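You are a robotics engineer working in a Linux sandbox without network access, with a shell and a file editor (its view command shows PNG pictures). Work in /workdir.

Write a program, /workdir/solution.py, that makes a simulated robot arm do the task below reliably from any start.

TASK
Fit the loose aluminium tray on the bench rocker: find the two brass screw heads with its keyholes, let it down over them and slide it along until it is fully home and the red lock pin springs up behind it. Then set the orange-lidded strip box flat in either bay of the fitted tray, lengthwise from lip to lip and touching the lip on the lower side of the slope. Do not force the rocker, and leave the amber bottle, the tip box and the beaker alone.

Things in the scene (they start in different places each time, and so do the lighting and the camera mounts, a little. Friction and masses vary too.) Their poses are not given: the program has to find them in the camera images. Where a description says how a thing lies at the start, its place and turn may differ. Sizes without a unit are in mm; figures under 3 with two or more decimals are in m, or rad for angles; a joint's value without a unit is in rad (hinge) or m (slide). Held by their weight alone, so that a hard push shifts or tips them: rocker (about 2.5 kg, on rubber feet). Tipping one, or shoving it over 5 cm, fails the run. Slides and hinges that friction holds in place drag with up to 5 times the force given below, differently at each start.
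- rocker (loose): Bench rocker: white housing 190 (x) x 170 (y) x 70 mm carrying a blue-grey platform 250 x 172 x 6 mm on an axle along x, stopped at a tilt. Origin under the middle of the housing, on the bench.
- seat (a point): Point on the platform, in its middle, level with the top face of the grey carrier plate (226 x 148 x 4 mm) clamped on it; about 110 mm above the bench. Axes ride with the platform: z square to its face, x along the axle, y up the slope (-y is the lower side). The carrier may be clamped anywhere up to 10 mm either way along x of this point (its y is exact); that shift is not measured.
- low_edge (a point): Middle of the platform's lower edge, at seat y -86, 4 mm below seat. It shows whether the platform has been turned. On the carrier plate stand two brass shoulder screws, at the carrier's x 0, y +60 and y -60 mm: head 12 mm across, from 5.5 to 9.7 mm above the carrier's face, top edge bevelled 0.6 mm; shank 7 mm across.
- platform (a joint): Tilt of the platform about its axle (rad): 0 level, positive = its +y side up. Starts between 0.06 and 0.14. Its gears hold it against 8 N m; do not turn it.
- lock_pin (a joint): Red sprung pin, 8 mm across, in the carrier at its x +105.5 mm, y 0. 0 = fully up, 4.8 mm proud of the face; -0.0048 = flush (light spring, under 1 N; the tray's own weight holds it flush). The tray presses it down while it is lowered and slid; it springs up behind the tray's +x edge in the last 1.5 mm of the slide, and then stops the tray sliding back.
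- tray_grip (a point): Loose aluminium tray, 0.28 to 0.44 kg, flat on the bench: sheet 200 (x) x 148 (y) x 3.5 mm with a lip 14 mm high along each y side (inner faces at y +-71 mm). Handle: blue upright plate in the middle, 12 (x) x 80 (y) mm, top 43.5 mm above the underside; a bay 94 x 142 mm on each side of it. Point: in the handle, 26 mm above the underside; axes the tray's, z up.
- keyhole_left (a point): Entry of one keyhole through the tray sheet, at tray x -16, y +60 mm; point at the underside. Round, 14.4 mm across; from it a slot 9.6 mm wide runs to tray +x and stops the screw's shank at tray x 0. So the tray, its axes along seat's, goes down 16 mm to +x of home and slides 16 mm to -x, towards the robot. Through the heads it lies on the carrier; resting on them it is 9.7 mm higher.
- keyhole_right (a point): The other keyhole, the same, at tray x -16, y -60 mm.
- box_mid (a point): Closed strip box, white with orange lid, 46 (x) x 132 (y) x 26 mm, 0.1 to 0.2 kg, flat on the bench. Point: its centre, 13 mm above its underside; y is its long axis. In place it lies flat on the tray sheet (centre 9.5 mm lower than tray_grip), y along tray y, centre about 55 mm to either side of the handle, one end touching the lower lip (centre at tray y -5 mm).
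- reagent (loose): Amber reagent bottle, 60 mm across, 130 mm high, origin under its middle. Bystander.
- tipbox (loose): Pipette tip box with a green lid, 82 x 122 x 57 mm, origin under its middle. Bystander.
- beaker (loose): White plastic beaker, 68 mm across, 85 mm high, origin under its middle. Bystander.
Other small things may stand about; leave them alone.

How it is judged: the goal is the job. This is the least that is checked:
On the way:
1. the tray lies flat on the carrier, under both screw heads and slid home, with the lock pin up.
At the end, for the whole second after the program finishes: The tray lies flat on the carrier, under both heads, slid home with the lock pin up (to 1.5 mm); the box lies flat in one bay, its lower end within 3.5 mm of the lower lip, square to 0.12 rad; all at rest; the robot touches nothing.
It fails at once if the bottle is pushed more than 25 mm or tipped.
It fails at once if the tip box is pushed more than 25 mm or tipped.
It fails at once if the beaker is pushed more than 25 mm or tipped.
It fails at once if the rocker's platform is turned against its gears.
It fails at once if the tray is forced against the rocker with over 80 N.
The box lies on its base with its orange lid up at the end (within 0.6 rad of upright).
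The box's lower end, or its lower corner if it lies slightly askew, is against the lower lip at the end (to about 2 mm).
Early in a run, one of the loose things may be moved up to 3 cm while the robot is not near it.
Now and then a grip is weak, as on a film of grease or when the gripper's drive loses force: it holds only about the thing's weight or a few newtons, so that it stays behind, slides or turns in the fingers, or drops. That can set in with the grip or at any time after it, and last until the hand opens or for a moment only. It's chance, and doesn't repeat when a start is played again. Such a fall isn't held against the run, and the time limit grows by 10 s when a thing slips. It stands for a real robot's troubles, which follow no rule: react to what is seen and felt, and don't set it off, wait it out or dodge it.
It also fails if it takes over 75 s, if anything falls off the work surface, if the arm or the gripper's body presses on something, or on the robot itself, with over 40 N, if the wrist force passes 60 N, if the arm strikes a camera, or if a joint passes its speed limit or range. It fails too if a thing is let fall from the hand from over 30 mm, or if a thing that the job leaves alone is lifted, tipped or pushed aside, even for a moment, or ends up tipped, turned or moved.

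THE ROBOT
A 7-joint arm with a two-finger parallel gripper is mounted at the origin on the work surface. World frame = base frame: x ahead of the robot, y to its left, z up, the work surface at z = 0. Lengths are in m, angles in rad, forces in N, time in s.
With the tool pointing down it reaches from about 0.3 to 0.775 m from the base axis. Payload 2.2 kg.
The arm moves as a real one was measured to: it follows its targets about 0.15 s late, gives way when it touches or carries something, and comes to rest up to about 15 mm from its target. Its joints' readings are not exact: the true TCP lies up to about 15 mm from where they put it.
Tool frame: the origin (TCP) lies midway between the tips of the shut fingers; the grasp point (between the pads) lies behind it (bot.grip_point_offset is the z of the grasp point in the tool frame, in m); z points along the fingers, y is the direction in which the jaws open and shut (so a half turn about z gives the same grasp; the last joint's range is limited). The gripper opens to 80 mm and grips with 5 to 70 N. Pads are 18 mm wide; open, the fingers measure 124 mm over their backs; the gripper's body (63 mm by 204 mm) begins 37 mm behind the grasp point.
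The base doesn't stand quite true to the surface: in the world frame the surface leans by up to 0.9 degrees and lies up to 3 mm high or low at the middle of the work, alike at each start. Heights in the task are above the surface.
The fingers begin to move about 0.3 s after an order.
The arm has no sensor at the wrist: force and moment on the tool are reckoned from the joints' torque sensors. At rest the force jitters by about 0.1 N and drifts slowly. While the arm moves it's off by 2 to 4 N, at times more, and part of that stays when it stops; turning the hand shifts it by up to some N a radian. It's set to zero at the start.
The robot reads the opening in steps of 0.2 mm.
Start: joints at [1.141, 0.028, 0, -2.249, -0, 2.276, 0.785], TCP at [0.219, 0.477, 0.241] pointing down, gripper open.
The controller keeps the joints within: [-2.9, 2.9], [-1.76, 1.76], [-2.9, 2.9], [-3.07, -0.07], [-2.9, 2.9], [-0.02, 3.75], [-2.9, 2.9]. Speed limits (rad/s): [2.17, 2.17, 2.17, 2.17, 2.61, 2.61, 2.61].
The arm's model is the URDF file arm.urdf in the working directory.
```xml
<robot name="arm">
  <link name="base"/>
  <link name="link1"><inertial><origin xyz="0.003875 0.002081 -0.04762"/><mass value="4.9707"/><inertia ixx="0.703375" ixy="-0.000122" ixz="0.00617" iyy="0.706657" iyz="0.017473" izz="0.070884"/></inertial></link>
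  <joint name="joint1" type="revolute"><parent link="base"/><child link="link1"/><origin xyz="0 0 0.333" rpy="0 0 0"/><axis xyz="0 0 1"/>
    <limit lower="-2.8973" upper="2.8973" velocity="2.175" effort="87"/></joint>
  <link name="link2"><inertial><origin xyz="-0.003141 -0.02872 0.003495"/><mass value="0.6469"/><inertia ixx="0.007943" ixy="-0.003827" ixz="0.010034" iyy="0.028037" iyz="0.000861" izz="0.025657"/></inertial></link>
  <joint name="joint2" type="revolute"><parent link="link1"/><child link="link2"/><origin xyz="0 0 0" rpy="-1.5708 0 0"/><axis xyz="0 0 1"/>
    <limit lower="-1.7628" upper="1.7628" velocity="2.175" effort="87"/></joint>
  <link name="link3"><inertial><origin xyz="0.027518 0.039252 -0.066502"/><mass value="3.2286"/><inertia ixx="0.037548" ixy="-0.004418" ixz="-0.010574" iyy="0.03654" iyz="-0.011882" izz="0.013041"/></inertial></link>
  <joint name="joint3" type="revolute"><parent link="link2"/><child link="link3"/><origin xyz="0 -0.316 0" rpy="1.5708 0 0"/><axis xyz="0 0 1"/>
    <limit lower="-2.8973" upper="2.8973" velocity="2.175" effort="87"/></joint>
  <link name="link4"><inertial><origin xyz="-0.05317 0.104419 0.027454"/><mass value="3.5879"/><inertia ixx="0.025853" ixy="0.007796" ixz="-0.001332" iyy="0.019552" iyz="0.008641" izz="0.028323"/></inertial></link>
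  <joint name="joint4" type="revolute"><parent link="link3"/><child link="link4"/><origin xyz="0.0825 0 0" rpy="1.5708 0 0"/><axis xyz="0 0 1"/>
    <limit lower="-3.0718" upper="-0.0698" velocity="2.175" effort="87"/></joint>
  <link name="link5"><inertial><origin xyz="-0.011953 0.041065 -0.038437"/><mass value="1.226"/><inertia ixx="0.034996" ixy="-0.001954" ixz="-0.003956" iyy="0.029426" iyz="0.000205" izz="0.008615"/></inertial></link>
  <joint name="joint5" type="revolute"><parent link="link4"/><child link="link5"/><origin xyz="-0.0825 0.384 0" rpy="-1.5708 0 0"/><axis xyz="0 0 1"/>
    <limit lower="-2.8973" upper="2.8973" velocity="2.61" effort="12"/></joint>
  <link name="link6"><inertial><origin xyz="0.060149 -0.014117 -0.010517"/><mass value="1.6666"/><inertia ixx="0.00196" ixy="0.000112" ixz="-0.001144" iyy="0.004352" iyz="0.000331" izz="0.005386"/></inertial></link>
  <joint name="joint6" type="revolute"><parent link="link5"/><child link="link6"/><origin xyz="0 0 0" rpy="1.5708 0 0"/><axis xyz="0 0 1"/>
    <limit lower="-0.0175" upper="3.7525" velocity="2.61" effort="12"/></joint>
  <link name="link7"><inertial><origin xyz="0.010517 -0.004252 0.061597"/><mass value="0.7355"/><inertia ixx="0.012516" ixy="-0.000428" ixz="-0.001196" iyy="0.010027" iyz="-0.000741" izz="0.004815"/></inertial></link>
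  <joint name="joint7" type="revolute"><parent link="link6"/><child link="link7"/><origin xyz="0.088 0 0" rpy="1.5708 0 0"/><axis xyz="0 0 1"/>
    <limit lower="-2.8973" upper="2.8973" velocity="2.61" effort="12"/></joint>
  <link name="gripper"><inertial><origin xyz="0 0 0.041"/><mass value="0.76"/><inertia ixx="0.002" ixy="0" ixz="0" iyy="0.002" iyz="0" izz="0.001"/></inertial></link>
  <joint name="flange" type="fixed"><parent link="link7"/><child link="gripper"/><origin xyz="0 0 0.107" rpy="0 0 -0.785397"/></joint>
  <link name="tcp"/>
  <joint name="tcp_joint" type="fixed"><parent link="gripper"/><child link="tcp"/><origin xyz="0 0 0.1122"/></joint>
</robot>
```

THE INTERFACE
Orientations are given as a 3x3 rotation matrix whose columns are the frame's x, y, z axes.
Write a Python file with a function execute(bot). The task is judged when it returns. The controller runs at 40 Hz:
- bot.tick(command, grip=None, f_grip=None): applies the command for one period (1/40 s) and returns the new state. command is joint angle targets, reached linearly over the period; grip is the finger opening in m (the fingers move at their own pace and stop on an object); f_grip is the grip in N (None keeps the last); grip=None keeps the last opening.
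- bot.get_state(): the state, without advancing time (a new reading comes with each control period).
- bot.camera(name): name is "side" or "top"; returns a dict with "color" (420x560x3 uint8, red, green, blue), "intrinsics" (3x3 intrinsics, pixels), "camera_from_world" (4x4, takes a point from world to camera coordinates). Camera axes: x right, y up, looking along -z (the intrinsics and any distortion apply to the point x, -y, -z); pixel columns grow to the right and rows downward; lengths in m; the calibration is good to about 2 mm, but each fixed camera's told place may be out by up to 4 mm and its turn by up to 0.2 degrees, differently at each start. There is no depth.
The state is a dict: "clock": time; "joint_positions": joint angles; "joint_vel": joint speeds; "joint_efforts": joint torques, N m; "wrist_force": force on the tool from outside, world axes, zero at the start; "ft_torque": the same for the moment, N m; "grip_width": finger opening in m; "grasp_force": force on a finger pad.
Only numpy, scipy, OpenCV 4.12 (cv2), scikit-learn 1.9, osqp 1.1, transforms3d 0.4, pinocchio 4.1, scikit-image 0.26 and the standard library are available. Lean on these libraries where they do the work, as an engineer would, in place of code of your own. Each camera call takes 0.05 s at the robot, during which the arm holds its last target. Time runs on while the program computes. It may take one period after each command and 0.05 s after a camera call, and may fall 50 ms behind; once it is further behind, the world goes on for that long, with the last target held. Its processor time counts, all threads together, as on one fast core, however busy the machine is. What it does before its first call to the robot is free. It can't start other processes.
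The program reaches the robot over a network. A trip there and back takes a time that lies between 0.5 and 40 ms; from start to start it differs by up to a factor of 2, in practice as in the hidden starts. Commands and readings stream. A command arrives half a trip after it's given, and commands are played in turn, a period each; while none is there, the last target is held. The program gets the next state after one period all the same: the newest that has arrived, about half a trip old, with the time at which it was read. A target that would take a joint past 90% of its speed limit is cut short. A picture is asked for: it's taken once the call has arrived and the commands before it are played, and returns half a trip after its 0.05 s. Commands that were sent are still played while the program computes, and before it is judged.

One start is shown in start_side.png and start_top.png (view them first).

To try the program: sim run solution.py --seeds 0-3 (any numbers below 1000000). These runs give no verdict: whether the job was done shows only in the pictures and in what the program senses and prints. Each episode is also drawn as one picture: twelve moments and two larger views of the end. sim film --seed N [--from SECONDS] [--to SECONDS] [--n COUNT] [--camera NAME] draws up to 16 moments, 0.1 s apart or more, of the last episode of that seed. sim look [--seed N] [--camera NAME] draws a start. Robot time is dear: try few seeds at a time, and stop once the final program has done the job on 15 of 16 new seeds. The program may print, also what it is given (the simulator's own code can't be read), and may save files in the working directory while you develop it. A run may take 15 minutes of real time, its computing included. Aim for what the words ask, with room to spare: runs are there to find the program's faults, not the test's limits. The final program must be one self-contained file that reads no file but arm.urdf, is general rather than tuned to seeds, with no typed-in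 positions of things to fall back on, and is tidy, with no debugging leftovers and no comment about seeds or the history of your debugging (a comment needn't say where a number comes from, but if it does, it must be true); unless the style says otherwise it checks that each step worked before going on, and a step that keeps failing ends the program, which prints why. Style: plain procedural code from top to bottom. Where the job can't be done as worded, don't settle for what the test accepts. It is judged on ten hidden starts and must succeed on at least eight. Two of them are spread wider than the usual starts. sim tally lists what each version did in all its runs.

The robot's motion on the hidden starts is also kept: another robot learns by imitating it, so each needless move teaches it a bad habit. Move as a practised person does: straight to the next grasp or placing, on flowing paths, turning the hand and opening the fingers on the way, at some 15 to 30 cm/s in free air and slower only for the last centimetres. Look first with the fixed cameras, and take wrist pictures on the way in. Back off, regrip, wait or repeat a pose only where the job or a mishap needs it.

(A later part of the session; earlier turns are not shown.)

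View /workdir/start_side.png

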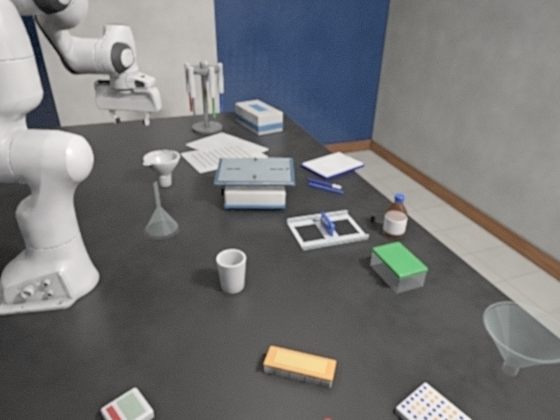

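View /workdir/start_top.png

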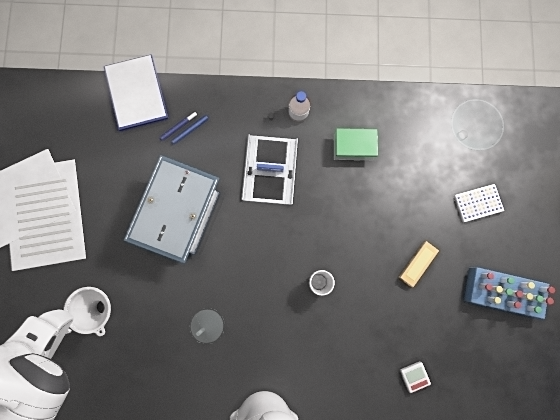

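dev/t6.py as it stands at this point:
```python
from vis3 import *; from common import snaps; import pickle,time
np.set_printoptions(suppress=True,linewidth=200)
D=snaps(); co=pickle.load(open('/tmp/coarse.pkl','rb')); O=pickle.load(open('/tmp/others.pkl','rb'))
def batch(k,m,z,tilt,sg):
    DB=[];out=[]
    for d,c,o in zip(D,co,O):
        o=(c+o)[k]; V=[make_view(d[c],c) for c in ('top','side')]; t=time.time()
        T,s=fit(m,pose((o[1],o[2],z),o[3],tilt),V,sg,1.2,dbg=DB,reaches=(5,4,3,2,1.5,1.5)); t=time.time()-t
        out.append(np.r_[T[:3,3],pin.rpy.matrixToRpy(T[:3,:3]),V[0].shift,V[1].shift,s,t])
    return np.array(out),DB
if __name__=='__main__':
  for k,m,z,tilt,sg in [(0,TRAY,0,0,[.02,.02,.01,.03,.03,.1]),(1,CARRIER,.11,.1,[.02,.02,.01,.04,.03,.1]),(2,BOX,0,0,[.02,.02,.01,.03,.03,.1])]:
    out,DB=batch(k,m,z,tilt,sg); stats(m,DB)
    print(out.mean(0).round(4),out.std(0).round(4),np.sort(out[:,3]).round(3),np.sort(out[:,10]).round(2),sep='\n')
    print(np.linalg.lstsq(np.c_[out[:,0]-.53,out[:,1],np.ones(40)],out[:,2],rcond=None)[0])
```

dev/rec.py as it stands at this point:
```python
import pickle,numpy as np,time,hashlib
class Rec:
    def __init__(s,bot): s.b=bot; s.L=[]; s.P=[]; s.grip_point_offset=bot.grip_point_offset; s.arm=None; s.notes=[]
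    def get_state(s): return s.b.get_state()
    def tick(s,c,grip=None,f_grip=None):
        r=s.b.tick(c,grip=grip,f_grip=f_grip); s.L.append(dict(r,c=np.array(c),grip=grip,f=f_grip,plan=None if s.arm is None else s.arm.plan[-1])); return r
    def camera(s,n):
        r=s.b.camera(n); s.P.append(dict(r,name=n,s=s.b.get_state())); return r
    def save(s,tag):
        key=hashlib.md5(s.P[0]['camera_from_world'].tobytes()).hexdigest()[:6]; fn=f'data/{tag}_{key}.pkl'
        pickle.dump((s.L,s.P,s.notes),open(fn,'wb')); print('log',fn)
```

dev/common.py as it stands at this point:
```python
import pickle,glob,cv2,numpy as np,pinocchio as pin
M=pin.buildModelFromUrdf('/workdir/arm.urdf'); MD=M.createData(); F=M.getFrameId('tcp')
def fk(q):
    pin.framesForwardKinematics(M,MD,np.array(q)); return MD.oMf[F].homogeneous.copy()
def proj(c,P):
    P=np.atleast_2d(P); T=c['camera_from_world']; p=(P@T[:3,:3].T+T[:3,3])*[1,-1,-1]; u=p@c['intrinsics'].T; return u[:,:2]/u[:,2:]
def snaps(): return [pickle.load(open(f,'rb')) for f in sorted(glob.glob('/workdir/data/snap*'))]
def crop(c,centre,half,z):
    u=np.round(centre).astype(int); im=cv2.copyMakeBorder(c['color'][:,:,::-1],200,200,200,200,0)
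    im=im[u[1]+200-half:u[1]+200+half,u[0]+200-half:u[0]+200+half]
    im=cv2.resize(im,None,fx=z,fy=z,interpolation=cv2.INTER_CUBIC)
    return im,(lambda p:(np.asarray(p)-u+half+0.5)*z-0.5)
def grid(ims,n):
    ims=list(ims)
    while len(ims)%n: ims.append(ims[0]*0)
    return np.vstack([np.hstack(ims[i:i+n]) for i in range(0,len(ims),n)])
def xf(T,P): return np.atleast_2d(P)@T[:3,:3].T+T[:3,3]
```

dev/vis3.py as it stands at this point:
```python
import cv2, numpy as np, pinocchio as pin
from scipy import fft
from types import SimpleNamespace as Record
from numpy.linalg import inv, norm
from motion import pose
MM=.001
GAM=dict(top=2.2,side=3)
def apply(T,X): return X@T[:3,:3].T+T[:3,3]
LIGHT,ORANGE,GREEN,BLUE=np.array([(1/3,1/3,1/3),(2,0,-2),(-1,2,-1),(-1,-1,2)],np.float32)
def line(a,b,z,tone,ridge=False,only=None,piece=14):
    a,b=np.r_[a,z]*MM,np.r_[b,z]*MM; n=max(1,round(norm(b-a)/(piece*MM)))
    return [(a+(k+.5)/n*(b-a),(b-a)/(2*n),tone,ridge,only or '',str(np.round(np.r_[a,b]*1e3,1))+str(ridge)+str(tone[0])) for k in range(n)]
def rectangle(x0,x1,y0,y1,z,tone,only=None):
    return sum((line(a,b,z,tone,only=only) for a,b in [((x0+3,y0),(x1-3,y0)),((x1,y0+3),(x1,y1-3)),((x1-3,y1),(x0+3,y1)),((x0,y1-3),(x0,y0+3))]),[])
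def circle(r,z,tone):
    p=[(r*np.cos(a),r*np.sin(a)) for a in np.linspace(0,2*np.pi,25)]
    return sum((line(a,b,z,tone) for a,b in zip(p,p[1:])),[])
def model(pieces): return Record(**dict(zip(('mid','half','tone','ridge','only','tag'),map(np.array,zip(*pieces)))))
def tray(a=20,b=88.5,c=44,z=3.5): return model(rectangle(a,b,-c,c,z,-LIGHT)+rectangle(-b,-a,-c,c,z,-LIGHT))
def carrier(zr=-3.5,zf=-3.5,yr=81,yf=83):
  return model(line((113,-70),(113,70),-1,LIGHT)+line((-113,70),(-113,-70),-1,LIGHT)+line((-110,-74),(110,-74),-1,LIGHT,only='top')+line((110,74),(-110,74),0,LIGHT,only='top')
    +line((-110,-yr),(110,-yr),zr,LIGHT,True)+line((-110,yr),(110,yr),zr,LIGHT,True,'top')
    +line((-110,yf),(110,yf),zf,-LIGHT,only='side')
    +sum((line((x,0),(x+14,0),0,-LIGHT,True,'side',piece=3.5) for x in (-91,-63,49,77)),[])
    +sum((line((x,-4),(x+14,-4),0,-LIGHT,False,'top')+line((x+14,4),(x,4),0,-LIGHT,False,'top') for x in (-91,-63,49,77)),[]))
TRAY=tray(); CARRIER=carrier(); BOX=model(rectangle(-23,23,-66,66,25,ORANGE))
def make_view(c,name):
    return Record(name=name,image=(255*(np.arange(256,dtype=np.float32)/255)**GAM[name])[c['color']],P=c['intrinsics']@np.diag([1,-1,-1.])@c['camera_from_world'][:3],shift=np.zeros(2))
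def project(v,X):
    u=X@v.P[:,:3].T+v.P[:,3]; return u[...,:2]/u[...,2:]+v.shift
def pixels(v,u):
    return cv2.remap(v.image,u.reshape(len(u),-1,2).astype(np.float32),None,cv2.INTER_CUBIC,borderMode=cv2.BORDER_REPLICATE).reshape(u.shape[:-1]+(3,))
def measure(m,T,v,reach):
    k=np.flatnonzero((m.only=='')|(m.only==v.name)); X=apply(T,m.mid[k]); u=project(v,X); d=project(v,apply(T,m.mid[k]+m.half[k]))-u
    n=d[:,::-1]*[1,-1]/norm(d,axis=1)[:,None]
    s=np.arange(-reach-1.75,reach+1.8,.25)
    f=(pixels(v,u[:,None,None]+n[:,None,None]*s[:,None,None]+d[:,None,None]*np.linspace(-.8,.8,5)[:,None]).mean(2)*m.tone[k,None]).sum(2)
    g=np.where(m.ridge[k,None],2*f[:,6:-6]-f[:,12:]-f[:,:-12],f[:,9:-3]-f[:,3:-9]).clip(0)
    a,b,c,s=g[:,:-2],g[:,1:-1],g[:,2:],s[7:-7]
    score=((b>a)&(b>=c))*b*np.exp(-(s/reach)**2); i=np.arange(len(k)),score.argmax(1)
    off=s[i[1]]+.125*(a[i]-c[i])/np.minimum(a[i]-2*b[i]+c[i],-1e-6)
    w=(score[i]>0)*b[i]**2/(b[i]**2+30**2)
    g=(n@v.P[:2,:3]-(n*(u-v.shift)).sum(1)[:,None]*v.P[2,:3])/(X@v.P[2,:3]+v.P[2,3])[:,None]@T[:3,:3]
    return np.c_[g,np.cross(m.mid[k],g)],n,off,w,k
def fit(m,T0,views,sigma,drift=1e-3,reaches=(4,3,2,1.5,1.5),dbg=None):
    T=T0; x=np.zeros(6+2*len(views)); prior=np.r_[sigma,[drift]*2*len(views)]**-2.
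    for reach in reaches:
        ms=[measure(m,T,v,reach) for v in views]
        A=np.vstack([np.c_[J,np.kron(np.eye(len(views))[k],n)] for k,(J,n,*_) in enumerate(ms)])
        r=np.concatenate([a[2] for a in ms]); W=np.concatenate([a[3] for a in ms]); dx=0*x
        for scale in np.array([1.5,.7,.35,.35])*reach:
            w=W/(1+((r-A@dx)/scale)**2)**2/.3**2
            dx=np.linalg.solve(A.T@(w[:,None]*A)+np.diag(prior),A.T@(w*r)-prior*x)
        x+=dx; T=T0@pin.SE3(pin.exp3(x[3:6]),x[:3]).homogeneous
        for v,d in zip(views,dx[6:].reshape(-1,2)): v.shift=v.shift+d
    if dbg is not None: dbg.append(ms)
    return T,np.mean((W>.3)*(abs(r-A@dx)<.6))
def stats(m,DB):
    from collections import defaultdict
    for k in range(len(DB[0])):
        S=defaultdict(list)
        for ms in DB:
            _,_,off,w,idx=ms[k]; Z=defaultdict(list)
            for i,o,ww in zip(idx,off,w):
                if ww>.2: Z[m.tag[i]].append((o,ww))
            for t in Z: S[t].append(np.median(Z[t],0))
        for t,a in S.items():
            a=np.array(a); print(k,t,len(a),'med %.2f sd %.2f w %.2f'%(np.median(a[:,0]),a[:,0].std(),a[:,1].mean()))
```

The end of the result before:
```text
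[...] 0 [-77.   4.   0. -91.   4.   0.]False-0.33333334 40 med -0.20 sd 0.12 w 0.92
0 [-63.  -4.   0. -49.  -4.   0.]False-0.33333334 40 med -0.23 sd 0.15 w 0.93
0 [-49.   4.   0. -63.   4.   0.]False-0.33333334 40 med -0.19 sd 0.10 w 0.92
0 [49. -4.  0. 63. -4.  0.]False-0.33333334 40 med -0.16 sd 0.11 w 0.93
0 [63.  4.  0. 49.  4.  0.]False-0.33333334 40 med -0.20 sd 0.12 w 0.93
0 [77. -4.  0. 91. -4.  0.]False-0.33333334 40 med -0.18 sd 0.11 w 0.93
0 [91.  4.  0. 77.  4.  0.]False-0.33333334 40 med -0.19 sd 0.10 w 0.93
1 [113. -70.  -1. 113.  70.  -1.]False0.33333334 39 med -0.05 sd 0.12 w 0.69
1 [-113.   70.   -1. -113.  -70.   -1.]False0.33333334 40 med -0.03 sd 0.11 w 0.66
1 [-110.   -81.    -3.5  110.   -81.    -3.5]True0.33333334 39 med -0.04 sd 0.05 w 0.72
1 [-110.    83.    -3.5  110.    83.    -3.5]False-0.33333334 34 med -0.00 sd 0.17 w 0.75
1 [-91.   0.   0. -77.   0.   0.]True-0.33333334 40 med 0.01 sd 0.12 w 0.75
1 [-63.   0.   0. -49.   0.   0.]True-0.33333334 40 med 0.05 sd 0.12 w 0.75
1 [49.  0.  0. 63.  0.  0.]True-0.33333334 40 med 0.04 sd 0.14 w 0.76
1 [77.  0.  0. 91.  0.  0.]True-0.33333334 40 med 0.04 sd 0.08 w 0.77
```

```bash
cd /workdir/dev; sed -i 's/top=2.2,side=3/top=1,side=2.6/; s/b=88.5/b=89/' vis3.py; cat > t7.py <<'E'
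from t6 import *
R=[]
for k,m,z,tilt,sg,zf in [(0,TRAY,0,0,[.02,.02,1e-5,.03,.03,.1],.0035),(1,CARRIER,.11,.1,[.02,.02,1e-5,.04,.03,.1],0),(2,BOX,0,0,[.02,.02,1e-5,.03,.03,.1],.025)]:
    out,DB=batch(k,m,z,tilt,sg); P=[]
    for d,o in zip(D,out):
        V=[make_view(d[c],c) for c in ('top','side')]; X=o[:3]+[0,0,zf]
        u=[project(v,X)+s for v,s in zip(V,(o[6:8],o[8:10]))]
        h=cv2.triangulatePoints(V[0].P,V[1].P,u[0][:,None],u[1][:,None])[:,0]; h=h[:3]/h[3]; P.append(np.r_[h-[0,0,zf],project(V[0],h)-u[0],project(V[1],h)-u[1]])
    P=np.array(P); print(P.mean(0).round(4),P.std(0).round(4),out[:,3:5].mean(0).round(4),out[:,3:5].std(0).round(4)); 
    r=P[:,2]-.0095*(P[:,0]-.53)-.012*P[:,1]; print(' resid',r.mean().round(4),r.std().round(4)); R.append(r)
print((R[1]-R[0]).std(),(R[2]-R[0]).std())
E
python t7.py
```

```text
[ 0.5631 -0.0777 -0.0035 -0.049   0.1513  0.1763 -0.0295] [0.0613 0.073  0.0037 0.19   0.595  0.6874 0.1258] [-0.004  -0.0097] [0.0043 0.003 ]
 resid -0.0028 0.0036
[ 0.5174  0.2124  0.1073 -0.0285  0.0791  0.0743 -0.0158] [0.0483 0.0704 0.0037 0.1915 0.7046 0.6353 0.0872] [ 0.1148 -0.0087] [0.0252 0.0026]
 resid 0.1049 0.0039
[ 0.4768 -0.3428 -0.0055 -0.0311  0.0872  0.1198 -0.0231] [0.0727 0.0629 0.0033 0.1772 0.5634 0.7971 0.1413] [-0.0023 -0.0003] [0.0106 0.0213]
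 resid -0.0009 0.0032
0.0013581812403040227 0.0011648987529240102
```

```bash
cd /workdir; cat > solution.py <<'E'
"""Fit the tray on the rocker, then set the strip box in it against the lower lip.

Poses are 4x4 matrices in the world frame. The origin of a part is under its middle;
that of the carrier is in the middle of its top face. The hand frame lies at the grasp
point, x along the jaws' travel and z up the fingers, so it is upright when a part is.
"""
from itertools import product
from types import SimpleNamespace as Record

import cv2
import numpy as np
import pinocchio as pin
from numpy.linalg import inv, norm
from scipy import fft

MM = 0.001
DT = 0.025
TRIES = 4


class Mishap(Exception):
    """A step did not work; the message says why."""


# ---------------------------------------------------------------- geometry

def pose(xyz=(0, 0, 0), roll=0.0, pitch=0.0, yaw=0.0):
    return pin.SE3(pin.rpy.rpyToMatrix(roll, pitch, yaw), np.array(xyz, float)).homogeneous


def apply(T, points):
    return points @ T[:3, :3].T + T[:3, 3]


def heading(T):
    return np.arctan2(T[1, 0], T[0, 0])


def at_height(T, z):
    return pose((0, 0, z - T[2, 3])) @ T


def seen_from(frame, T):
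    """Position and rotation vector of T in the given frame."""
    local = inv(frame) @ T
    return np.r_[local[:3, 3], pin.log3(local[:3, :3])]


HALF_TURN = pose(yaw=np.pi)
BENCH = pose((0.53, 0, -0.003), roll=0.005, pitch=-0.0095)  # the surface, as measured
SEAT_HEIGHT = 110 * MM
SHEET = 3.5 * MM
SLIDE = 16 * MM


# ---------------------------------------------------------------- what the parts look like

LIGHT, ORANGE, GREEN, BLUE = np.float32([(1 / 3, 1 / 3, 1 / 3), (2, 0, -2), (-1, 2, -1), (-1, -1, 2)])
GAMMA = {"top": 1.0, "side": 2.6}  # undoes the bleeding of bright faces over their edges


def line(a, b, z, tone, ridge=False, only="", piece=14):
    """A line from a to b (mm) in short pieces: an edge with more of `tone` on its left,
    or a thin ridge of `tone`. `only` names the one camera that sees it well."""
    a, b = np.r_[a, z] * MM, np.r_[b, z] * MM
    n = max(1, round(norm(b - a) / (piece * MM)))
    return [(a + (k + 0.5) / n * (b - a), (b - a) / (2 * n), tone, ridge, only) for k in range(n)]


def rectangle(x0, x1, y0, y1, z, tone):
    return (line((x0 + 3, y0), (x1 - 3, y0), z, tone) + line((x1, y0 + 3), (x1, y1 - 3), z, tone)
            + line((x1 - 3, y1), (x0 + 3, y1), z, tone) + line((x0, y1 - 3), (x0, y0 + 3), z, tone))


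def circle(radius, z, tone):
    corners = [(radius * np.cos(a), radius * np.sin(a)) for a in np.linspace(0, 2 * np.pi, 25)]
    return sum((line(a, b, z, tone) for a, b in zip(corners, corners[1:])), [])


def model(pieces):
    return Record(**dict(zip(("mid", "half", "tone", "ridge", "only"), map(np.array, zip(*pieces)))))


TRAY = model(rectangle(20, 89, -44, 44, 3.5, -LIGHT) + rectangle(-89, -20, -44, 44, 3.5, -LIGHT))  # its two mats
BOX = model(rectangle(-23, 23, -66, 66, 25, ORANGE))
TIPBOX = model(rectangle(-41, 41, -61, 61, 57, GREEN))
BEAKER = model(circle(35, 85, LIGHT) + circle(28, 85, -LIGHT))
BOTTLE = model(circle(16, 130, BLUE))
CARRIER = model(
    # outline of the plate
    line((113, -70), (113, 70), -1, LIGHT) + line((-113, 70), (-113, -70), -1, LIGHT)
    + line((-110, -74), (110, -74), -1, LIGHT, only="top") + line((110, 74), (-110, 74), 0, LIGHT, only="top")
    # bright rails along the platform
    + line((-110, -81), (110, -81), -3.5, LIGHT, ridge=True)
    + line((-110, 81), (110, 81), -3.5, LIGHT, ridge=True, only="top")
    + line((110, 83), (-110, 83), -3.5, LIGHT, only="side")
    # dark clamping slots
    + sum((line((x, 0), (x + 14, 0), 0, -LIGHT, ridge=True, only="side", piece=3.5)
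           + line((x, -4), (x + 14, -4), 0, -LIGHT, only="top") + line((x + 14, 4), (x, 4), 0, -LIGHT, only="top")
           for x in (-91, -63, 49, 77)), []))


# ---------------------------------------------------------------- vision

def look(arm, names=("top", "side")):
    views = []
    for name in names:
        shot = arm.bot.camera(name)
        curve = 255 * (np.arange(256, dtype=np.float32) / 255) ** GAMMA[name]
        views.append(Record(name=name, image=cv2.LUT(shot["color"], curve),
                            P=shot["intrinsics"] @ np.diag([1, -1, -1]) @ shot["camera_from_world"][:3]))
    arm.state = arm.bot.get_state()
    return views


def project(view, points):
    h = points @ view.P[:, :3].T + view.P[:, 3]
    return h[..., :2] / h[..., 2:]


def colours(view, pixels):
    grid = pixels.reshape(len(pixels), -1, 2).astype(np.float32)
    found = cv2.remap(view.image, grid, None, cv2.INTER_CUBIC, borderMode=cv2.BORDER_REPLICATE)
    return found.reshape(pixels.shape[:-1] + (3,))


def search(shape, views, plane, size, yaws):
    """Slide and turn the shape's edges over an area (m) centred on `plane`.
    Returns the pose that matches best, good to a few mm, and its score (1 at most)."""
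    cell = 4 * MM
    rows, cols = (fft.next_fast_len(round(s / cell)) for s in size)
    x0, y0 = -cell * (rows // 2), -cell * (cols // 2)
    edges = ~shape.ridge & (shape.only != "side")
    tone, z = shape.tone[0], shape.mid[0, 2]
    along = np.linspace(-0.75, 0.75, 4)[:, None, None]
    points = (shape.mid[edges] + along * shape.half[edges]) @ [1, 1j, 0] / cell
    normals = shape.half[edges] @ [1j, -1, 0] * (shape.tone[edges] @ tone)
    normals = normals / abs(normals) / points.size

    slope = 0
    for view in views:
        H = view.P @ plane @ [[0, cell, x0], [cell, 0, y0], [0, 0, z], [0, 0, 1]]
        flat = cv2.warpPerspective(view.image, H, (cols, rows), flags=cv2.INTER_LINEAR | cv2.WARP_INVERSE_MAP,
                                   borderMode=cv2.BORDER_REPLICATE) @ tone
        g = (cv2.Sobel(flat, -1, 0, 1) + 1j * cv2.Sobel(flat, -1, 1, 0)) / 8
        slope = slope + g / np.hypot(abs(g), 12) / len(views)
    spectrum = fft.fft2(slope)

    best = None, -1
    for yaw in yaws:
        turn = np.exp(1j * yaw)
        stencil, at = np.zeros_like(slope), np.round(points * turn)
        np.add.at(stencil, (at.real.astype(int), at.imag.astype(int)), np.broadcast_to(normals * turn, at.shape))
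        score = fft.ifft2(spectrum * fft.fft2(stencil).conj()).real
        i, j = np.unravel_index(score.argmax(), score.shape)
        if score[i, j] > best[1]:
            best = plane @ pose((x0 + i * cell, y0 + j * cell, 0), yaw=yaw), score[i, j]
    return best


def measure(shape, T, view, shift, reach):
    """Look across each piece of the shape for its edge or ridge, up to `reach` pixels away.
    Returns the pieces' places, their normals in the picture and how a move in the world
    shifts them along these, then the offsets found and their weights."""
    use = (shape.only == "") | (shape.only == view.name)
    X = apply(T, shape.mid[use])
    u = project(view, X)
    along = project(view, apply(T, shape.mid[use] + shape.half[use])) - u
    normal = along[:, ::-1] * [1, -1] / norm(along, axis=1)[:, None]
    rate = normal @ view.P[:2, :3] - (normal * u).sum(1)[:, None] * view.P[2, :3]
    rate /= (X @ view.P[2, :3] + view.P[2, 3])[:, None]

    s = np.arange(-reach - 1.75, reach + 1.8, 0.25)
    pixels = ((u + shift)[:, None, None] + normal[:, None, None] * s[:, None, None]
              + along[:, None, None] * np.linspace(-0.8, 0.8, 5)[:, None])
    f = np.einsum("nsac,nc->ns", colours(view, pixels), shape.tone[use]) / 5
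    response = np.where(shape.ridge[use, None], 2 * f[:, 6:-6] - f[:, 12:] - f[:, :-12], f[:, 9:-3] - f[:, 3:-9])
    a, b, c, s = response[:, :-2], response[:, 1:-1], response[:, 2:], s[7:-7]
    merit = ((b > a) & (b >= c) & (b > 0)) * b * np.exp(-(s / reach) ** 2)
    i = np.arange(len(X)), merit.argmax(1)
    offset = s[i[1]] + 0.125 * (a[i] - c[i]) / np.minimum(a[i] - 2 * b[i] + c[i], -1e-6)
    return X, normal, rate, offset, (merit[i] > 0) * b[i] ** 2 / (b[i] ** 2 + 30 ** 2)


def fit(shape, guess, views, spread, shifts=None):
    """Refine a pose on the shape's edges. `spread` says how far the guess may be out, in level
    axes along its heading (3 lengths, 3 angles). The error in each camera's mounting shows
    as a small shift of its picture; these are estimated too unless `shifts` gives them.
    Returns the pose, the share of the pieces that were seen, and the shifts."""
    level = pose(guess[:3, 3], yaw=heading(guess))
    start = np.array([shifts[view.name] if shifts else (0, 0) for view in views])
    prior = np.r_[spread, [1e-3 if shifts else 1.2] * start.size] ** -2.0
    T, x = guess, np.zeros(len(prior))
    for reach in (4, 3, 2, 1.5, 1.5):
        blocks = []
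        for k, view in enumerate(views):
            X, normal, rate, offset, weight = measure(shape, T, view, start[k] + x[6 + 2 * k:8 + 2 * k], reach)
            blocks.append(np.c_[rate @ level[:3, :3], np.cross(X - T[:3, 3], rate) @ level[:3, :3],
                                np.kron(np.eye(len(views))[k], normal), offset, weight])
        table = np.vstack(blocks)
        A, offset, weight = table[:, :-2], table[:, -2], table[:, -1]
        dx = np.zeros_like(x)
        for scale in np.array([1.5, 0.7, 0.35, 0.35]) * reach:
            w = weight / (1 + ((offset - A @ dx) / scale) ** 2) ** 2 / 0.3 ** 2
            dx = np.linalg.solve(A.T @ (w[:, None] * A) + np.diag(prior), A.T @ (w * offset) - prior * x)
        x += dx
        T = level @ pin.SE3(pin.exp3(x[3:6]), x[:3]).homogeneous @ inv(level) @ guess
    share = np.mean((weight > 0.3) & (abs(offset - A @ dx) < 0.7))
    return T, share, dict(zip((view.name for view in views), start + x[6:].reshape(-1, 2)))


WHOLE_BENCH = (0.85, 1.2)
ANY_YAW = np.radians(np.arange(-90, 90, 5))
SMALL_YAW = np.radians(np.arange(-20, 21, 4))
LYING = (0.02, 0.02, 1e-4, 1e-4, 1e-4, 0.1)  # spread of a thing that may only slide and turn
FREE = (0.02, 0.02, 0.02, 0.1, 0.1, 0.1)


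def find_seat(views):
    """The carrier's pose, and the picture shifts that make both cameras agree about it."""
    rough, _ = search(CARRIER, views[:1], BENCH @ pose((0, 0, SEAT_HEIGHT)), WHOLE_BENCH, ANY_YAW)
    seat = rough @ pose(roll=0.1)
    seat, share, shifts = fit(CARRIER, seat, views, (0.02, 0.02, 1e-4, 0.04, 1e-4, 0.1))
    if share < 0.55:
        raise Mishap("the rocker's carrier is not to be seen")
    return seat, shifts


def turn_keyholes_back(tray, views):
    """The mats look the same after a half turn; the keyholes' entries tell the two ways apart."""
    entries = np.array([(-16 + dx, y + dy, 3.5) for y in (-60, 60) for dx in (-3, 0, 3) for dy in (-3, 0, 3)]) * MM
    light = [(colours(views[0], project(views[0], apply(T, entries))) @ LIGHT).mean() for T in (tray, tray @ HALF_TURN)]
    return tray if light[0] < light[1] else tray @ HALF_TURN


def find_part(shape, views):
    """Pose of a part lying on the bench, and the picture shifts there."""
    rough, _ = search(shape, views, BENCH, WHOLE_BENCH, ANY_YAW)
    return fit(shape, rough, views, LYING)


def follow(shape, last, views, spread, shifts):
    """Find a part again that is within some 4 cm of the pose `last`."""
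    size = 2 * abs(shape.mid[:, :2]).max(0) + 0.11
    rough, _ = search(shape, views, last, size, SMALL_YAW)
    return max((fit(shape, guess, views, spread, shifts)[:2] for guess in (last, rough)), key=lambda found: found[1])


def find_bystanders(views):
    """Points on the outside of the things that the hand must keep clear of."""
    tipbox, beaker, bottle = (search(shape, views[:1], BENCH, WHOLE_BENCH, yaws)[0]
                              for shape, yaws in ((TIPBOX, ANY_YAW[::2]), (BEAKER, [0]), (BOTTLE, [0])))
    tipbox = fit(TIPBOX, tipbox, views[:1], LYING)[0]
    rings = [(tipbox, rectangle(-41, 41, -61, 61, z, GREEN)) for z in (30, 57)]
    rings += [(beaker, circle(34, z, LIGHT)) for z in (30, 60, 85)]
    rings += [(bottle, circle(30, z, BLUE)) for z in (30, 65, 100, 130)]
    return np.vstack([apply(T, model(ring).mid) for T, ring in rings])


# ---------------------------------------------------------------- arm

ARM = pin.buildModelFromUrdf("arm.urdf")
FLANGE = ARM.getFrameId("gripper")
HAND = ARM.addFrame(pin.Frame(
    "hand", ARM.frames[FLANGE].parentJoint,
    ARM.frames[FLANGE].placement * pin.SE3(np.array([[0.0, 1, 0], [1, 0, 0], [0, 0, -1]]), np.array([0, 0, 0.1034])),
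    pin.OP_FRAME))
ARM_DATA = ARM.createData()

# The arm's own traits, as measured: true angle less reading, the springs and dampers by
# which it follows its targets (at the joints and at the flange), its joint friction (N m)
# and the weight (N) by which the empty hand sags.
READING_ERROR = np.array([0.012, 0.006, 0, 0, 0, 0, 0])
JOINT_SPRING, FLANGE_SPRING = np.diag([40, 30, 50, 25, 35, 25, 10]), np.diag([750] * 3 + [15] * 3)
JOINT_DAMPER, FLANGE_DAMPER = np.diag([4, 6, 5, 5, 3, 2, 1]), np.diag([37] * 3 + [2] * 3)
FRICTION = np.array([0.8, 1.16, 0.7, 0.9, 0.7, 0.7, 0.42])
SAG = 3.0

EASE = np.hanning(23)[1:-1] / np.hanning(23).sum()  # rounds off starts, stops and corners
FAST, DOWN, SLOW, CREEP = 0.28, 0.18, 0.06, 0.025
TURN_RATE = 1.3


def hand_pose(q):
    pin.framesForwardKinematics(ARM, ARM_DATA, q + READING_ERROR)
    return ARM_DATA.oMf[HAND].homogeneous


def jacobian(q, frame=HAND):
    return pin.computeFrameJacobian(ARM, ARM_DATA, q + READING_ERROR, frame, pin.LOCAL_WORLD_ALIGNED).copy()


def solve_joints(T, q):
    """Joint angles near q for a hand pose, leaving the elbow upright (joint 3 still)."""
    for _ in range(3):
        now, J = hand_pose(q), jacobian(q)
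        J[:, 2] = 0
        error = np.r_[T[:3, 3] - now[:3, 3], pin.log3(T[:3, :3] @ now[:3, :3].T)]
        q = q + J.T @ np.linalg.solve(J @ J.T + 1e-4 * np.eye(6), error)
    return q


def last_joint(T):
    """About the angle of the last joint for a hand pose."""
    return (np.arctan2(T[1, 3], T[0, 3]) - np.pi / 4 - heading(T) + np.pi) % (2 * np.pi) - np.pi


def coordinates(T):
    """Position, roll, pitch and yaw, the yaw counted so that a path keeps within the last joint's range."""
    roll, pitch, _ = pin.rpy.matrixToRpy(T[:3, :3])
    return np.r_[T[:3, 3], roll, pitch, np.arctan2(T[1, 3], T[0, 3]) - np.pi / 4 - last_joint(T)]


def start_arm(bot):
    state = bot.get_state()
    q = state["joint_positions"]
    return Record(bot=bot, state=state, plan=[q] * 8, goal=hand_pose(q), trail=[coordinates(hand_pose(q))] * len(EASE),
                  lag=np.zeros(3), bias=np.zeros(7), drag=np.zeros(7), touching=False,
                  opening=0.08, force=50, part=None)


def hand(arm):
    return hand_pose(arm.state["joint_positions"])


def step(arm, point=None):
    """One control period towards a new point of the path (None: no further). The target sent is
    offset by what the arm's springs need to overcome inertia, damping, friction and load."""
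    arm.trail = arm.trail[1:] + [arm.trail[-1] if point is None else point]
    eased = EASE @ arm.trail
    arm.goal = pose(eased[:3], *eased[3:])
    q = solve_joints(arm.goal, arm.plan[-1])
    plan = arm.plan = arm.plan[1:] + [q]
    J, Jf = jacobian(q), jacobian(q, FLANGE)
    spring, damper = JOINT_SPRING + Jf.T @ FLANGE_SPRING @ Jf, JOINT_DAMPER + Jf.T @ FLANGE_DAMPER @ Jf

    reading = arm.state["joint_positions"]
    error = plan[-5] - reading  # the arm is four periods behind the plan
    arm.lag = J[:3] @ error
    if not arm.touching:
        speed = norm(J[:3] @ (q - plan[0])) / (7 * DT)
        arm.bias += 2 * DT * spring @ error / (1 + (speed / 0.02) ** 2)
    arm.drag += 0.5 * (0.85 * FRICTION * np.tanh((q - reading) / 0.0008) - arm.drag)
    torque = (pin.crba(ARM, ARM_DATA, q) @ (q - 2 * plan[-2] + plan[-3]) / DT ** 2 + damper @ (q - plan[-3]) / (2 * DT)
              + arm.bias + arm.drag + J[2] * (SAG + (arm.part.weight if arm.part else 0)))
    arm.state = arm.bot.tick(plan[-2] + np.linalg.solve(spring, torque), grip=arm.opening, f_grip=arm.force)

    if arm.part and arm.state["grip_width"] < arm.part.width - 5 * MM:
        name, arm.part = arm.part.name, None
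        raise Mishap(f"the {name} slipped out of the fingers")


def move(arm, T, speed, until=None):
    """Lead the path straight on to T; the arm follows and flows into the next move.
    Stops short, and returns True, if `until()` comes true."""
    start, end = arm.trail[-1], coordinates(T)
    time = max(norm(end[:3] - start[:3]) / speed, norm(end[3:] - start[3:]) / TURN_RATE)
    for point in np.linspace(start, end, int(time / DT) + 2)[1:]:
        step(arm, point)
        if until and until():
            return True
    return False


def wait(arm, time, until=None):
    for _ in range(round(time / DT)):
        step(arm)
        if until and until():
            return True
    return False


def arrive(arm, tolerance=1 * MM):
    """Let the arm come to the end of its path."""
    wait(arm, (len(EASE) + 1) * DT)
    wait(arm, 0.6, lambda: norm(arm.lag) < tolerance)


def stop(arm, T=None):
    """End a slow move at once, where the plan has got to or at T."""
    arm.trail = [coordinates(arm.goal if T is None else T)] * len(EASE)


def push(arm, direction, distance, give):
    """Creep on until something holds the hand `give` back from its plan. True if something did."""
    def blocked():
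        return (arm.goal[:3, 3] - hand(arm)[:3, 3]) @ direction > give and arm.lag @ direction > give - 2 * MM

    end = arm.trail[-1]
    arm.touching = True
    hit = move(arm, pose(end[:3] + distance * direction, *end[3:]), CREEP, blocked) or wait(arm, 0.7, blocked)
    stop(arm)
    return hit


def ease_off(arm, direction, give):
    """Cut the push along a direction down to `give`."""
    excess = (arm.goal[:3, 3] - hand(arm)[:3, 3]) @ direction - give
    return pose(-excess * direction) @ arm.goal


# ---------------------------------------------------------------- grasping

TRAY_PART = Record(name="tray", shape=TRAY, width=12 * MM, weight=3.5, opening=0.056, height=29 * MM,
                   shifts=[0], leans=[0.1], ends=[np.eye(4)])
BOX_PART = Record(name="box", shape=BOX, width=46 * MM, weight=1.5, opening=0.078, height=17 * MM,
                  shifts=np.arange(0, 51, 10) * MM, leans=[0.1, 0.3, 0.5], ends=[np.eye(4), HALF_TURN])


def clearance(T, opening, points):
    """Least distance from the gripper at T to the points."""
    local = apply(inv(T), points)
    blocks = [((0, 0, 0.087), (0.104, 0.032, 0.05)), ((0, 0, 0.014), (opening / 2 + 0.022, 0.011, 0.023))]
    outside = [abs(local - centre) - half for centre, half in blocks]
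    return min((norm(d.clip(0), axis=1) + d.max(1).clip(None, 0)).min() for d in outside)


def choose_grasp(arm, part, where, goal, obstacles):
    """The hand's pose on the part, clear of the obstacles and as central as may be, with little turning.
    The hand leans against the slope of the goal, so that it hides less of the part from above there.
    Returns the hand's pose for closing, and the grasp in the part's frame."""
    options = []
    for end, flip, shift, lean, aside in product(part.ends, (np.eye(4), HALF_TURN), part.shifts, part.leans,
                                                 (0, -8 * MM, 8 * MM)):
        if lean > 0.1 and shift < 35 * MM:
            continue  # the gripper's body would meet the tray's handle
        grasp = pose((0, shift, part.height), roll=-lean) @ flip
        pick = where @ end @ pose((aside, 0, 0)) @ grasp
        turns = np.array([last_joint(T) for T in (arm.goal, pick, goal @ grasp)])
        if abs(turns[1:]).max() > 2.6:
            continue
        room = clearance(pick, part.opening, obstacles)
        cost = (max(0, 15 * MM - room) / MM + shift / (15 * MM) + abs(aside) / (3 * MM) + 8 * lean
                + 0.3 * abs(np.diff(turns)).sum())
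        options.append((cost, room, pick, grasp))
    _, room, pick, grasp = min(options, key=lambda option: option[0])
    if room < 0:
        raise Mishap(f"there is no room for the hand at the {part.name}")
    return pick, grasp


def close_on(arm, part, pick):
    """Come down the last stretch, the fingers starting to shut as the hand gets there."""
    move(arm, pose((0, 0, 15 * MM)) @ pick, DOWN)
    move(arm, pick, SLOW)
    wait(arm, 0.3)
    arm.opening, arm.force = 0.0, 60
    wait(arm, 0.35)


def confirm_grip(arm, part):
    arm.touching = True
    wait(arm, 1.2, lambda: arm.state["grip_width"] < part.width + 2 * MM)
    wait(arm, 0.1)
    arm.touching = False
    if abs(arm.state["grip_width"] - part.width) > 3 * MM:
        raise Mishap(f"the fingers did not close on the {part.name}")
    arm.part = part


def carry(arm, grasp, target, top):
    """Lift the part straight up until its underside is at the height `top`, and take it over and down to target."""
    start, end = arm.goal, target @ grasp
    move(arm, pose((0, 0, 10 * MM)) @ start, 0.1)
    move(arm, at_height(start, max(top + grasp[2, 3], start[2, 3] + 0.02)), 0.22)
    move(arm, at_height(end, top + grasp[2, 3]), 0.25)
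    move(arm, end, 0.1)
    arrive(arm, 1.5 * MM)


def see_in_hand(arm, expected, spread, scene):
    """Look at the held part. Returns the hand's pose in the part's frame."""
    views = look(arm)
    found, share = follow(arm.part.shape, hand(arm) @ inv(expected), views, spread, scene.shifts)
    if share < 0.25:
        raise Mishap(f"the {arm.part.name} is not to be seen in the hand")
    return inv(found) @ hand(arm), views


def let_go(arm, opening):
    """Take the strain off the arm and order the fingers open."""
    move(arm, hand(arm), SLOW)
    arm.opening, arm.part = opening, None
    step(arm)


def rise(arm, height):
    """Once the fingers are free, draw the hand straight up."""
    wait(arm, 1.0, lambda: arm.state["grasp_force"] < 1)
    wait(arm, 0.1)
    arm.touching = False
    move(arm, pose((0, 0, height)) @ hand(arm), DOWN)


# ---------------------------------------------------------------- the tray

def pick_tray(arm, scene):
    pick, grasp = choose_grasp(arm, TRAY_PART, scene.tray, scene.seat, scene.bystanders)
    arm.opening = TRAY_PART.opening
    move(arm, pose((0, 0, 0.15)) @ pick, FAST)
    move(arm, pose((0, 0, 0.09)) @ pick, DOWN)

    # Things may have been moved since the first look.
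    tray, share = follow(TRAY, scene.tray, look(arm, ["side"]), LYING, scene.tray_shifts)
    if share < 0.4:
        raise Mishap("the tray is no longer where it was")
    if norm(seen_from(scene.tray, tray)[:3]) > 2 * MM or abs(seen_from(scene.tray, tray)[5]) > 0.02:
        pick, scene.tray = tray @ inv(scene.tray) @ pick, tray
        move(arm, pose((0, 0, 0.06)) @ pick, DOWN)
    close_on(arm, TRAY_PART, pick)
    seat, share = follow(CARRIER, scene.seat, look(arm), LYING, scene.shifts)
    print("seat", share, seen_from(scene.seat, seat).round(4))
    if share > 0.4 and norm(seen_from(scene.seat, seat)[:3]) > 1.5 * MM:
        scene.seat = seat
    confirm_grip(arm, TRAY_PART)
    return grasp


def lower_over_heads(arm, scene, grasp):
    """From just above the screws, let the keyholes down over their heads."""
    down = -scene.seat[:3, 2]

    def through():
        return seen_from(scene.seat, hand(arm) @ inv(grasp))[2] < 5 * MM

    move(arm, scene.seat @ pose((SLIDE, 0, 13 * MM)) @ grasp, 0.04)
    arrive(arm, 0.5 * MM)
    push(arm, down, 20 * MM, 6 * MM)
    print("down", seen_from(scene.seat, hand(arm) @ inv(grasp)).round(4))
    if through() or wait(arm, 0.3, through):
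        return
    print("spiral")
    # Resting on the heads: feel for them in a small spiral.
    centre = ease_off(arm, down, 4 * MM)
    for angle in np.arange(0.5, 5 * np.pi, 0.4):
        offset = scene.seat[:3, :2] @ [np.cos(angle), np.sin(angle)] * (1 * MM + 0.25 * MM * angle)
        if move(arm, pose(offset) @ centre, 0.014, lambda: arm.lag @ down < 1.5 * MM):
            break
    stop(arm)
    push(arm, down, 16 * MM, 6 * MM)
    if not through():
        raise Mishap("the keyholes did not find the screw heads")


def is_home(scene, tray):
    error = seen_from(scene.seat, tray)
    print("home?", error.round(4))
    return abs(error[0]) < 1.3 * MM and abs(error[1]) < 3 * MM and abs(error[2]) < 2.5 * MM


def fit_tray(arm, scene):
    grasp = pick_tray(arm, scene)
    carry(arm, grasp, scene.seat @ pose((SLIDE, 0, 21 * MM)), scene.seat[2, 3] + 0.048)
    seen, _ = see_in_hand(arm, grasp, FREE, scene)
    print("in hand", seen_from(np.eye(4), grasp @ inv(seen)).round(4))
    grasp = seen
    lower_over_heads(arm, scene, grasp)

    move(arm, ease_off(arm, -scene.seat[:3, 2], 4 * MM), SLOW)
    hit = push(arm, -scene.seat[:3, 0], SLIDE + 18 * MM, 11 * MM)
    print("slid", hit, seen_from(scene.seat, hand(arm) @ inv(grasp)).round(4))
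    grasp, views = see_in_hand(arm, grasp, FREE, scene)
    if not is_home(scene, hand(arm) @ inv(grasp)):
        raise Mishap("the tray did not slide home")
    let_go(arm, BOX_PART.opening)
    return views


# ---------------------------------------------------------------- the box

def place_box(arm, scene, views):
    box, share, _ = find_part(BOX, views)
    if share < 0.4:
        raise Mishap("the box is not to be seen")
    side = min((-1, 1), key=lambda s: abs(norm(apply(scene.seat, np.array([s * 0.057, 0, 0]))[:2]) - 0.5))
    bay = pose((side * 57 * MM, 0, SHEET))
    pick, grasp = choose_grasp(arm, BOX_PART, box, scene.seat @ bay, find_bystanders(views))
    print("box grasp", seen_from(np.eye(4), grasp).round(3))
    rise(arm, 0.055)
    arm.opening = BOX_PART.opening
    move(arm, pose((0, 0, 0.13)) @ pick, FAST)
    close_on(arm, BOX_PART, pick)
    tray, share, _ = fit(TRAY, scene.seat, look(arm), FREE, scene.shifts)
    is_home(scene, tray)
    confirm_grip(arm, BOX_PART)

    bay = scene.seat @ pose((0, seen_from(scene.seat, tray)[1], 0), yaw=seen_from(scene.seat, tray)[5]) @ bay
    carry(arm, grasp, bay @ pose((0, 0, 25 * MM)), scene.seat[2, 3] + 0.065)
    seen, _ = see_in_hand(arm, grasp, (0.01, 0.01, 0.005, 0.02, 0.003, 0.01), scene)
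    print("box in hand", seen_from(np.eye(4), grasp @ inv(seen)).round(4))
    grasp = seen
    move(arm, bay @ pose((0, -1 * MM, 15 * MM)) @ grasp, SLOW)
    move(arm, bay @ pose((0, -1 * MM, 6 * MM)) @ grasp, 0.04)
    push(arm, -bay[:3, 2], 16 * MM, 5 * MM)
    print("box down", seen_from(bay, hand(arm) @ inv(grasp)).round(4))
    if seen_from(bay, hand(arm) @ inv(grasp))[2] > 5 * MM:
        raise Mishap("the box came down on a lip")
    move(arm, ease_off(arm, -bay[:3, 2], 1.5 * MM), SLOW)
    hit = push(arm, -bay[:3, 1], 20 * MM, 8 * MM)
    print("box slid", hit, seen_from(bay, hand(arm) @ inv(grasp)).round(4))
    let_go(arm, 0.058)
    rise(arm, 0.08)
    arrive(arm, 5 * MM)
    box, share = follow(BOX, bay @ pose((0, -5 * MM, 0)), look(arm), LYING, scene.shifts)
    print("box end", share, seen_from(bay, box).round(4))


def execute(bot):
    arm = start_arm(bot)
    try:
        views = look(arm)
        scene = Record(bystanders=find_bystanders(views))
        scene.seat, scene.shifts = find_seat(views)
        tray, share, scene.tray_shifts = find_part(TRAY, views)
        scene.tray = turn_keyholes_back(tray, views)
        views = fit_tray(arm, scene)
        place_box(arm, scene, views)
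    except Mishap as why:
        print("Stopped:", why)
E
cat > dev/run.py <<'E'
import sys; sys.path[:0]=['/workdir/dev','/workdir']
import solution as S
from rec import Rec
def execute(bot):
    bot=Rec(bot); orig=S.start_arm
    def sa(b):
        bot.arm=orig(b); return bot.arm
    S.start_arm=sa
    try: S.execute(bot)
    finally: S.start_arm=orig; bot.save('run')
E
cat > dev/off.py <<'E'
import sys,time; sys.path[:0]=['/workdir/dev','/workdir']
import os; os.chdir('/workdir')
import solution as S, numpy as np, pickle, glob
from types import SimpleNamespace as R
np.set_printoptions(suppress=True,linewidth=200)
def views(top,side):
    d=dict(top=top,side=side); return S.look(R(bot=R(camera=lambda n:d[n],get_state=lambda:None)),[k for k in d if d[k] is not None])
E
cat > dev/t8.py <<'E'
from off import *
from common import snaps
co=pickle.load(open('/tmp/coarse.pkl','rb')); O=pickle.load(open('/tmp/others.pkl','rb'))
for d,c,o in zip(snaps(),co,O):
    V=views(d['top'],d['side']); t=time.time()
    seat,sh=S.find_seat(V); tray,s1,_=S.find_part(S.TRAY,V); t2=S.turn_keyholes_back(tray,V); B=S.find_bystanders(V); t=time.time()-t; box,s2,_=S.find_part(S.BOX,V)
    e=[np.linalg.norm(T[:2,3]-r[1:3])*1e3 for T,r in ((seat,c[1]),(tray,c[0]),(box,o[0]))]
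    e+=[np.linalg.norm(p[:,:2].mean(0)-r[1:3])*1e3 for p,r in ((B[:52],o[1]),(B[52:124],o[2]),(B[124:],o[3]))]
    arm=R(goal=seat); t1=time.time(); pick,g=S.choose_grasp(arm,S.BOX_PART,box,seat,B); t1=time.time()-t1
    print(np.round(e),round(s1,2),round(s2,2),np.allclose(tray,t2),round(t,2),round(t1,2),'room %.0f'%(S.clearance(pick,.078,B)*1e3),'shift %.0f lean %.1f aside %.0f'%(g[1,3]*1e3,np.arccos(g[2,2]),S.seen_from(box,pick)[0]*1e3),np.round([S.last_joint(T) for T in (seat,pick,seat@g)],1))
E
OMP_NUM_THREADS=1 python dev/t8.py
```

```text
[4. 7. 5. 2. 3. 1.] 1.0 1.0 True 0.25 0.01 room 16 shift 20 lean 0.1 aside 0 [-0.6 -0.7  2.6]
[9. 2. 4. 2. 1. 1.] 0.92 1.0 True 0.24 0.01 room 34 shift 0 lean 0.1 aside 0 [-0.1 -0.  -0.1]
[4. 1. 3. 3. 1. 1.] 1.0 0.92 True 0.26 0.01 room 153 shift 0 lean 0.1 aside 0 [-0.3  0.5 -0.3]
[2. 3. 4. 3. 1. 1.] 0.96 0.81 True 0.26 0.01 room 59 shift 0 lean 0.1 aside 0 [0.1 0.2 0.1]
[1. 4. 1. 0. 1. 1.] 0.9 1.0 True 0.26 0.01 room 32 shift 0 lean 0.1 aside 0 [-0.1 -1.  -0.1]
[1. 1. 2. 3. 5. 1.] 0.92 1.0 True 0.26 0.01 room 126 shift 0 lean 0.1 aside -0 [-0.4  1.  -0.4]
[2. 2. 3. 2. 1. 1.] 1.0 0.75 True 0.26 0.01 room 63 shift 0 lean 0.1 aside 0 [-0.5 -1.1 -0.5]
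[4. 4. 5. 3. 5. 1.] 0.96 1.0 True 0.27 0.01 room 34 shift 0 lean 0.1 aside 0 [-0.3  0.5 -0.3]
[3. 7. 3. 2. 1. 1.] 0.96 1.0 True 0.26 0.01 room 124 shift 0 lean 0.1 aside -0 [-0.5  0.6 -0.5]
[2. 2. 5. 1. 3. 4.] 1.0 0.98 True 0.27 0.01 room 16 shift 50 lean 0.3 aside 0 [-0.3  0.9 -0.2]
[4. 1. 4. 1. 1. 1.] 0.9 1.0 True 0.26 0.01 room 34 shift 0 lean 0.1 aside 0 [-0.2 -1.2 -0.2]
[5. 4. 2. 2. 1. 1.] 0.92 1.0 True 0.26 0.02 room 53 shift 0 lean 0.1 aside 0 [-0.1 -1.3 -0.1]
[10.  3.  7.  2.  1.  4.] 0.96 0.75 True 0.26 0.01 room 16 shift 40 lean 0.1 aside -0 [-0.2 -2.1 -0.1]
[2. 3. 2. 1. 1. 1.] 0.92 1.0 True 0.27 0.01 room 90 shift 0 lean 0.1 aside -0 [-0.3  0.4 -0.3]
[5. 2. 2. 2. 1. 1.] 0.95 1.0 True 0.26 0.01 room 197 shift 0 lean 0.1 aside -0 [-0.5  0.6 -0.5]
[4. 2. 2. 3. 3. 1.] 0.92 0.96 True 0.26 0.01 room 98 shift 0 lean 0.1 aside -0 [ 0.  -0.3  0. ]
[1. 2. 3. 4. 1. 1.] 0.94 1.0 True 0.27 0.01 room 17 shift 20 lean 0.1 aside 0 [-0.1  0.3 -0.1]
[5. 4. 3. 1. 3. 1.] 0.92 0.75 True 0.24 0.01 room 95 shift 0 lean 0.1 aside -0 [-0.1  0.3 -0.1]
[4. 4. 2. 0. 1. 1.] 1.0 0.94 True 0.21 0.01 room 15 shift 0 lean 0.1 aside 8 [ 0.1 -0.5  0.1]
[6. 5. 3. 2. 3. 1.] 0.92 0.92 True 0.23 0.01 room 35 shift 0 lean 0.1 aside 0 [-0.2 -1.7 -0.2]
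[6. 5. 5. 2. 3. 1.] 0.94 1.0 True 0.2 0.01 room 115 shift 0 lean 0.1 aside 0 [-0.2 -1.2 -0.2]
[7. 3. 2. 3. 1. 1.] 0.92 1.0 True 0.21 0.01 room 22 shift 0 lean 0.1 aside 0 [-0.6  0.9  2.6]
[7. 1. 3. 2. 1. 4.] 0.95 1.0 True 0.2 0.02 room 16 shift 0 lean 0.1 aside 0 [-0.6 -1.   2.5]
[5. 3. 1. 2. 1. 1.] 0.95 0.94 True 0.21 0.01 room 15 shift 50 lean 0.1 aside 0 [-0.1  0.1 -0. ]
[7. 5. 7. 3. 1. 1.] 0.92 1.0 True 0.21 0.01 room 110 shift 0 lean 0.1 aside -0 [-0.3  0.2 -0.3]
[3. 2. 4. 3. 1. 1.] 1.0 0.98 True 0.21 0.01 room 55 shift 0 lean 0.1 aside -0 [-0.2 -0.7 -0.2]
[2. 7. 4. 2. 1. 4.] 0.92 0.98 True 0.21 0.01 room 160 shift 0 lean 0.1 aside -0 [-0.5  0.8 -0.5]
[4. 3. 5. 1. 1. 4.] 1.0 0.98 True 0.21 0.01 room 57 shift 0 lean 0.1 aside 0 [-0.7 -0.2 -0.7]
[3. 2. 3. 1. 1. 1.] 0.91 0.96 True 0.24 0.01 room 77 shift 0 lean 0.1 aside -0 [ 0.2 -0.8  0.2]
[5. 4. 1. 2. 1. 1.] 0.95 0.94 True 0.26 0.01 room 56 shift 0 lean 0.1 aside -0 [-0.2 -1.5 -0.2]
[9. 2. 2. 2. 1. 1.] 0.96 0.81 True 0.25 0.01 room 109 shift 0 lean 0.1 aside 0 [-0.5 -1.2 -0.5]
[13.  5.  6.  3.  1.  1.] 1.0 0.77 True 0.23 0.01 room 65 shift 0 lean 0.1 aside 0 [-0.6  0.8 -0.6]
[5. 4. 2. 1. 3. 1.] 0.96 1.0 True 0.24 0.01 room 16 shift 50 lean 0.5 aside 8 [-0.3 -0.2 -0.2]
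[3. 1. 2. 1. 1. 4.] 0.95 1.0 True 0.26 0.01 room 80 shift 0 lean 0.1 aside -0 [-0.1  0.2 -0.1]
[13.  1.  4.  1.  1.  1.] 0.92 0.81 True 0.23 0.02 room 17 shift 20 lean 0.1 aside 0 [-0.9 -1.9 -0.9]
[9. 4. 5. 2. 5. 1.] 0.92 0.96 True 0.26 0.01 room 68 shift 0 lean 0.1 aside 0 [-0.6 -0.3 -0.6]
[3. 3. 5. 1. 1. 4.] 1.0 1.0 True 0.28 0.01 room 128 shift 0 lean 0.1 aside 0 [-0.3 -1.1 -0.3]
[1. 4. 2. 0. 5. 4.] 1.0 1.0 True 0.28 0.01 room 19 shift 50 lean 0.1 aside 0 [-0.3 -0.6 -0.3]
[6. 4. 1. 3. 1. 1.] 0.95 1.0 True 0.27 0.01 room 18 shift 0 lean 0.1 aside -0 [-0.7  0.1 -0.7]
[7. 3. 3. 2. 1. 4.] 0.95 0.85 True 0.26 0.01 room 121 shift 0 lean 0.1 aside 0 [-0.3  0.6 -0.4]
```

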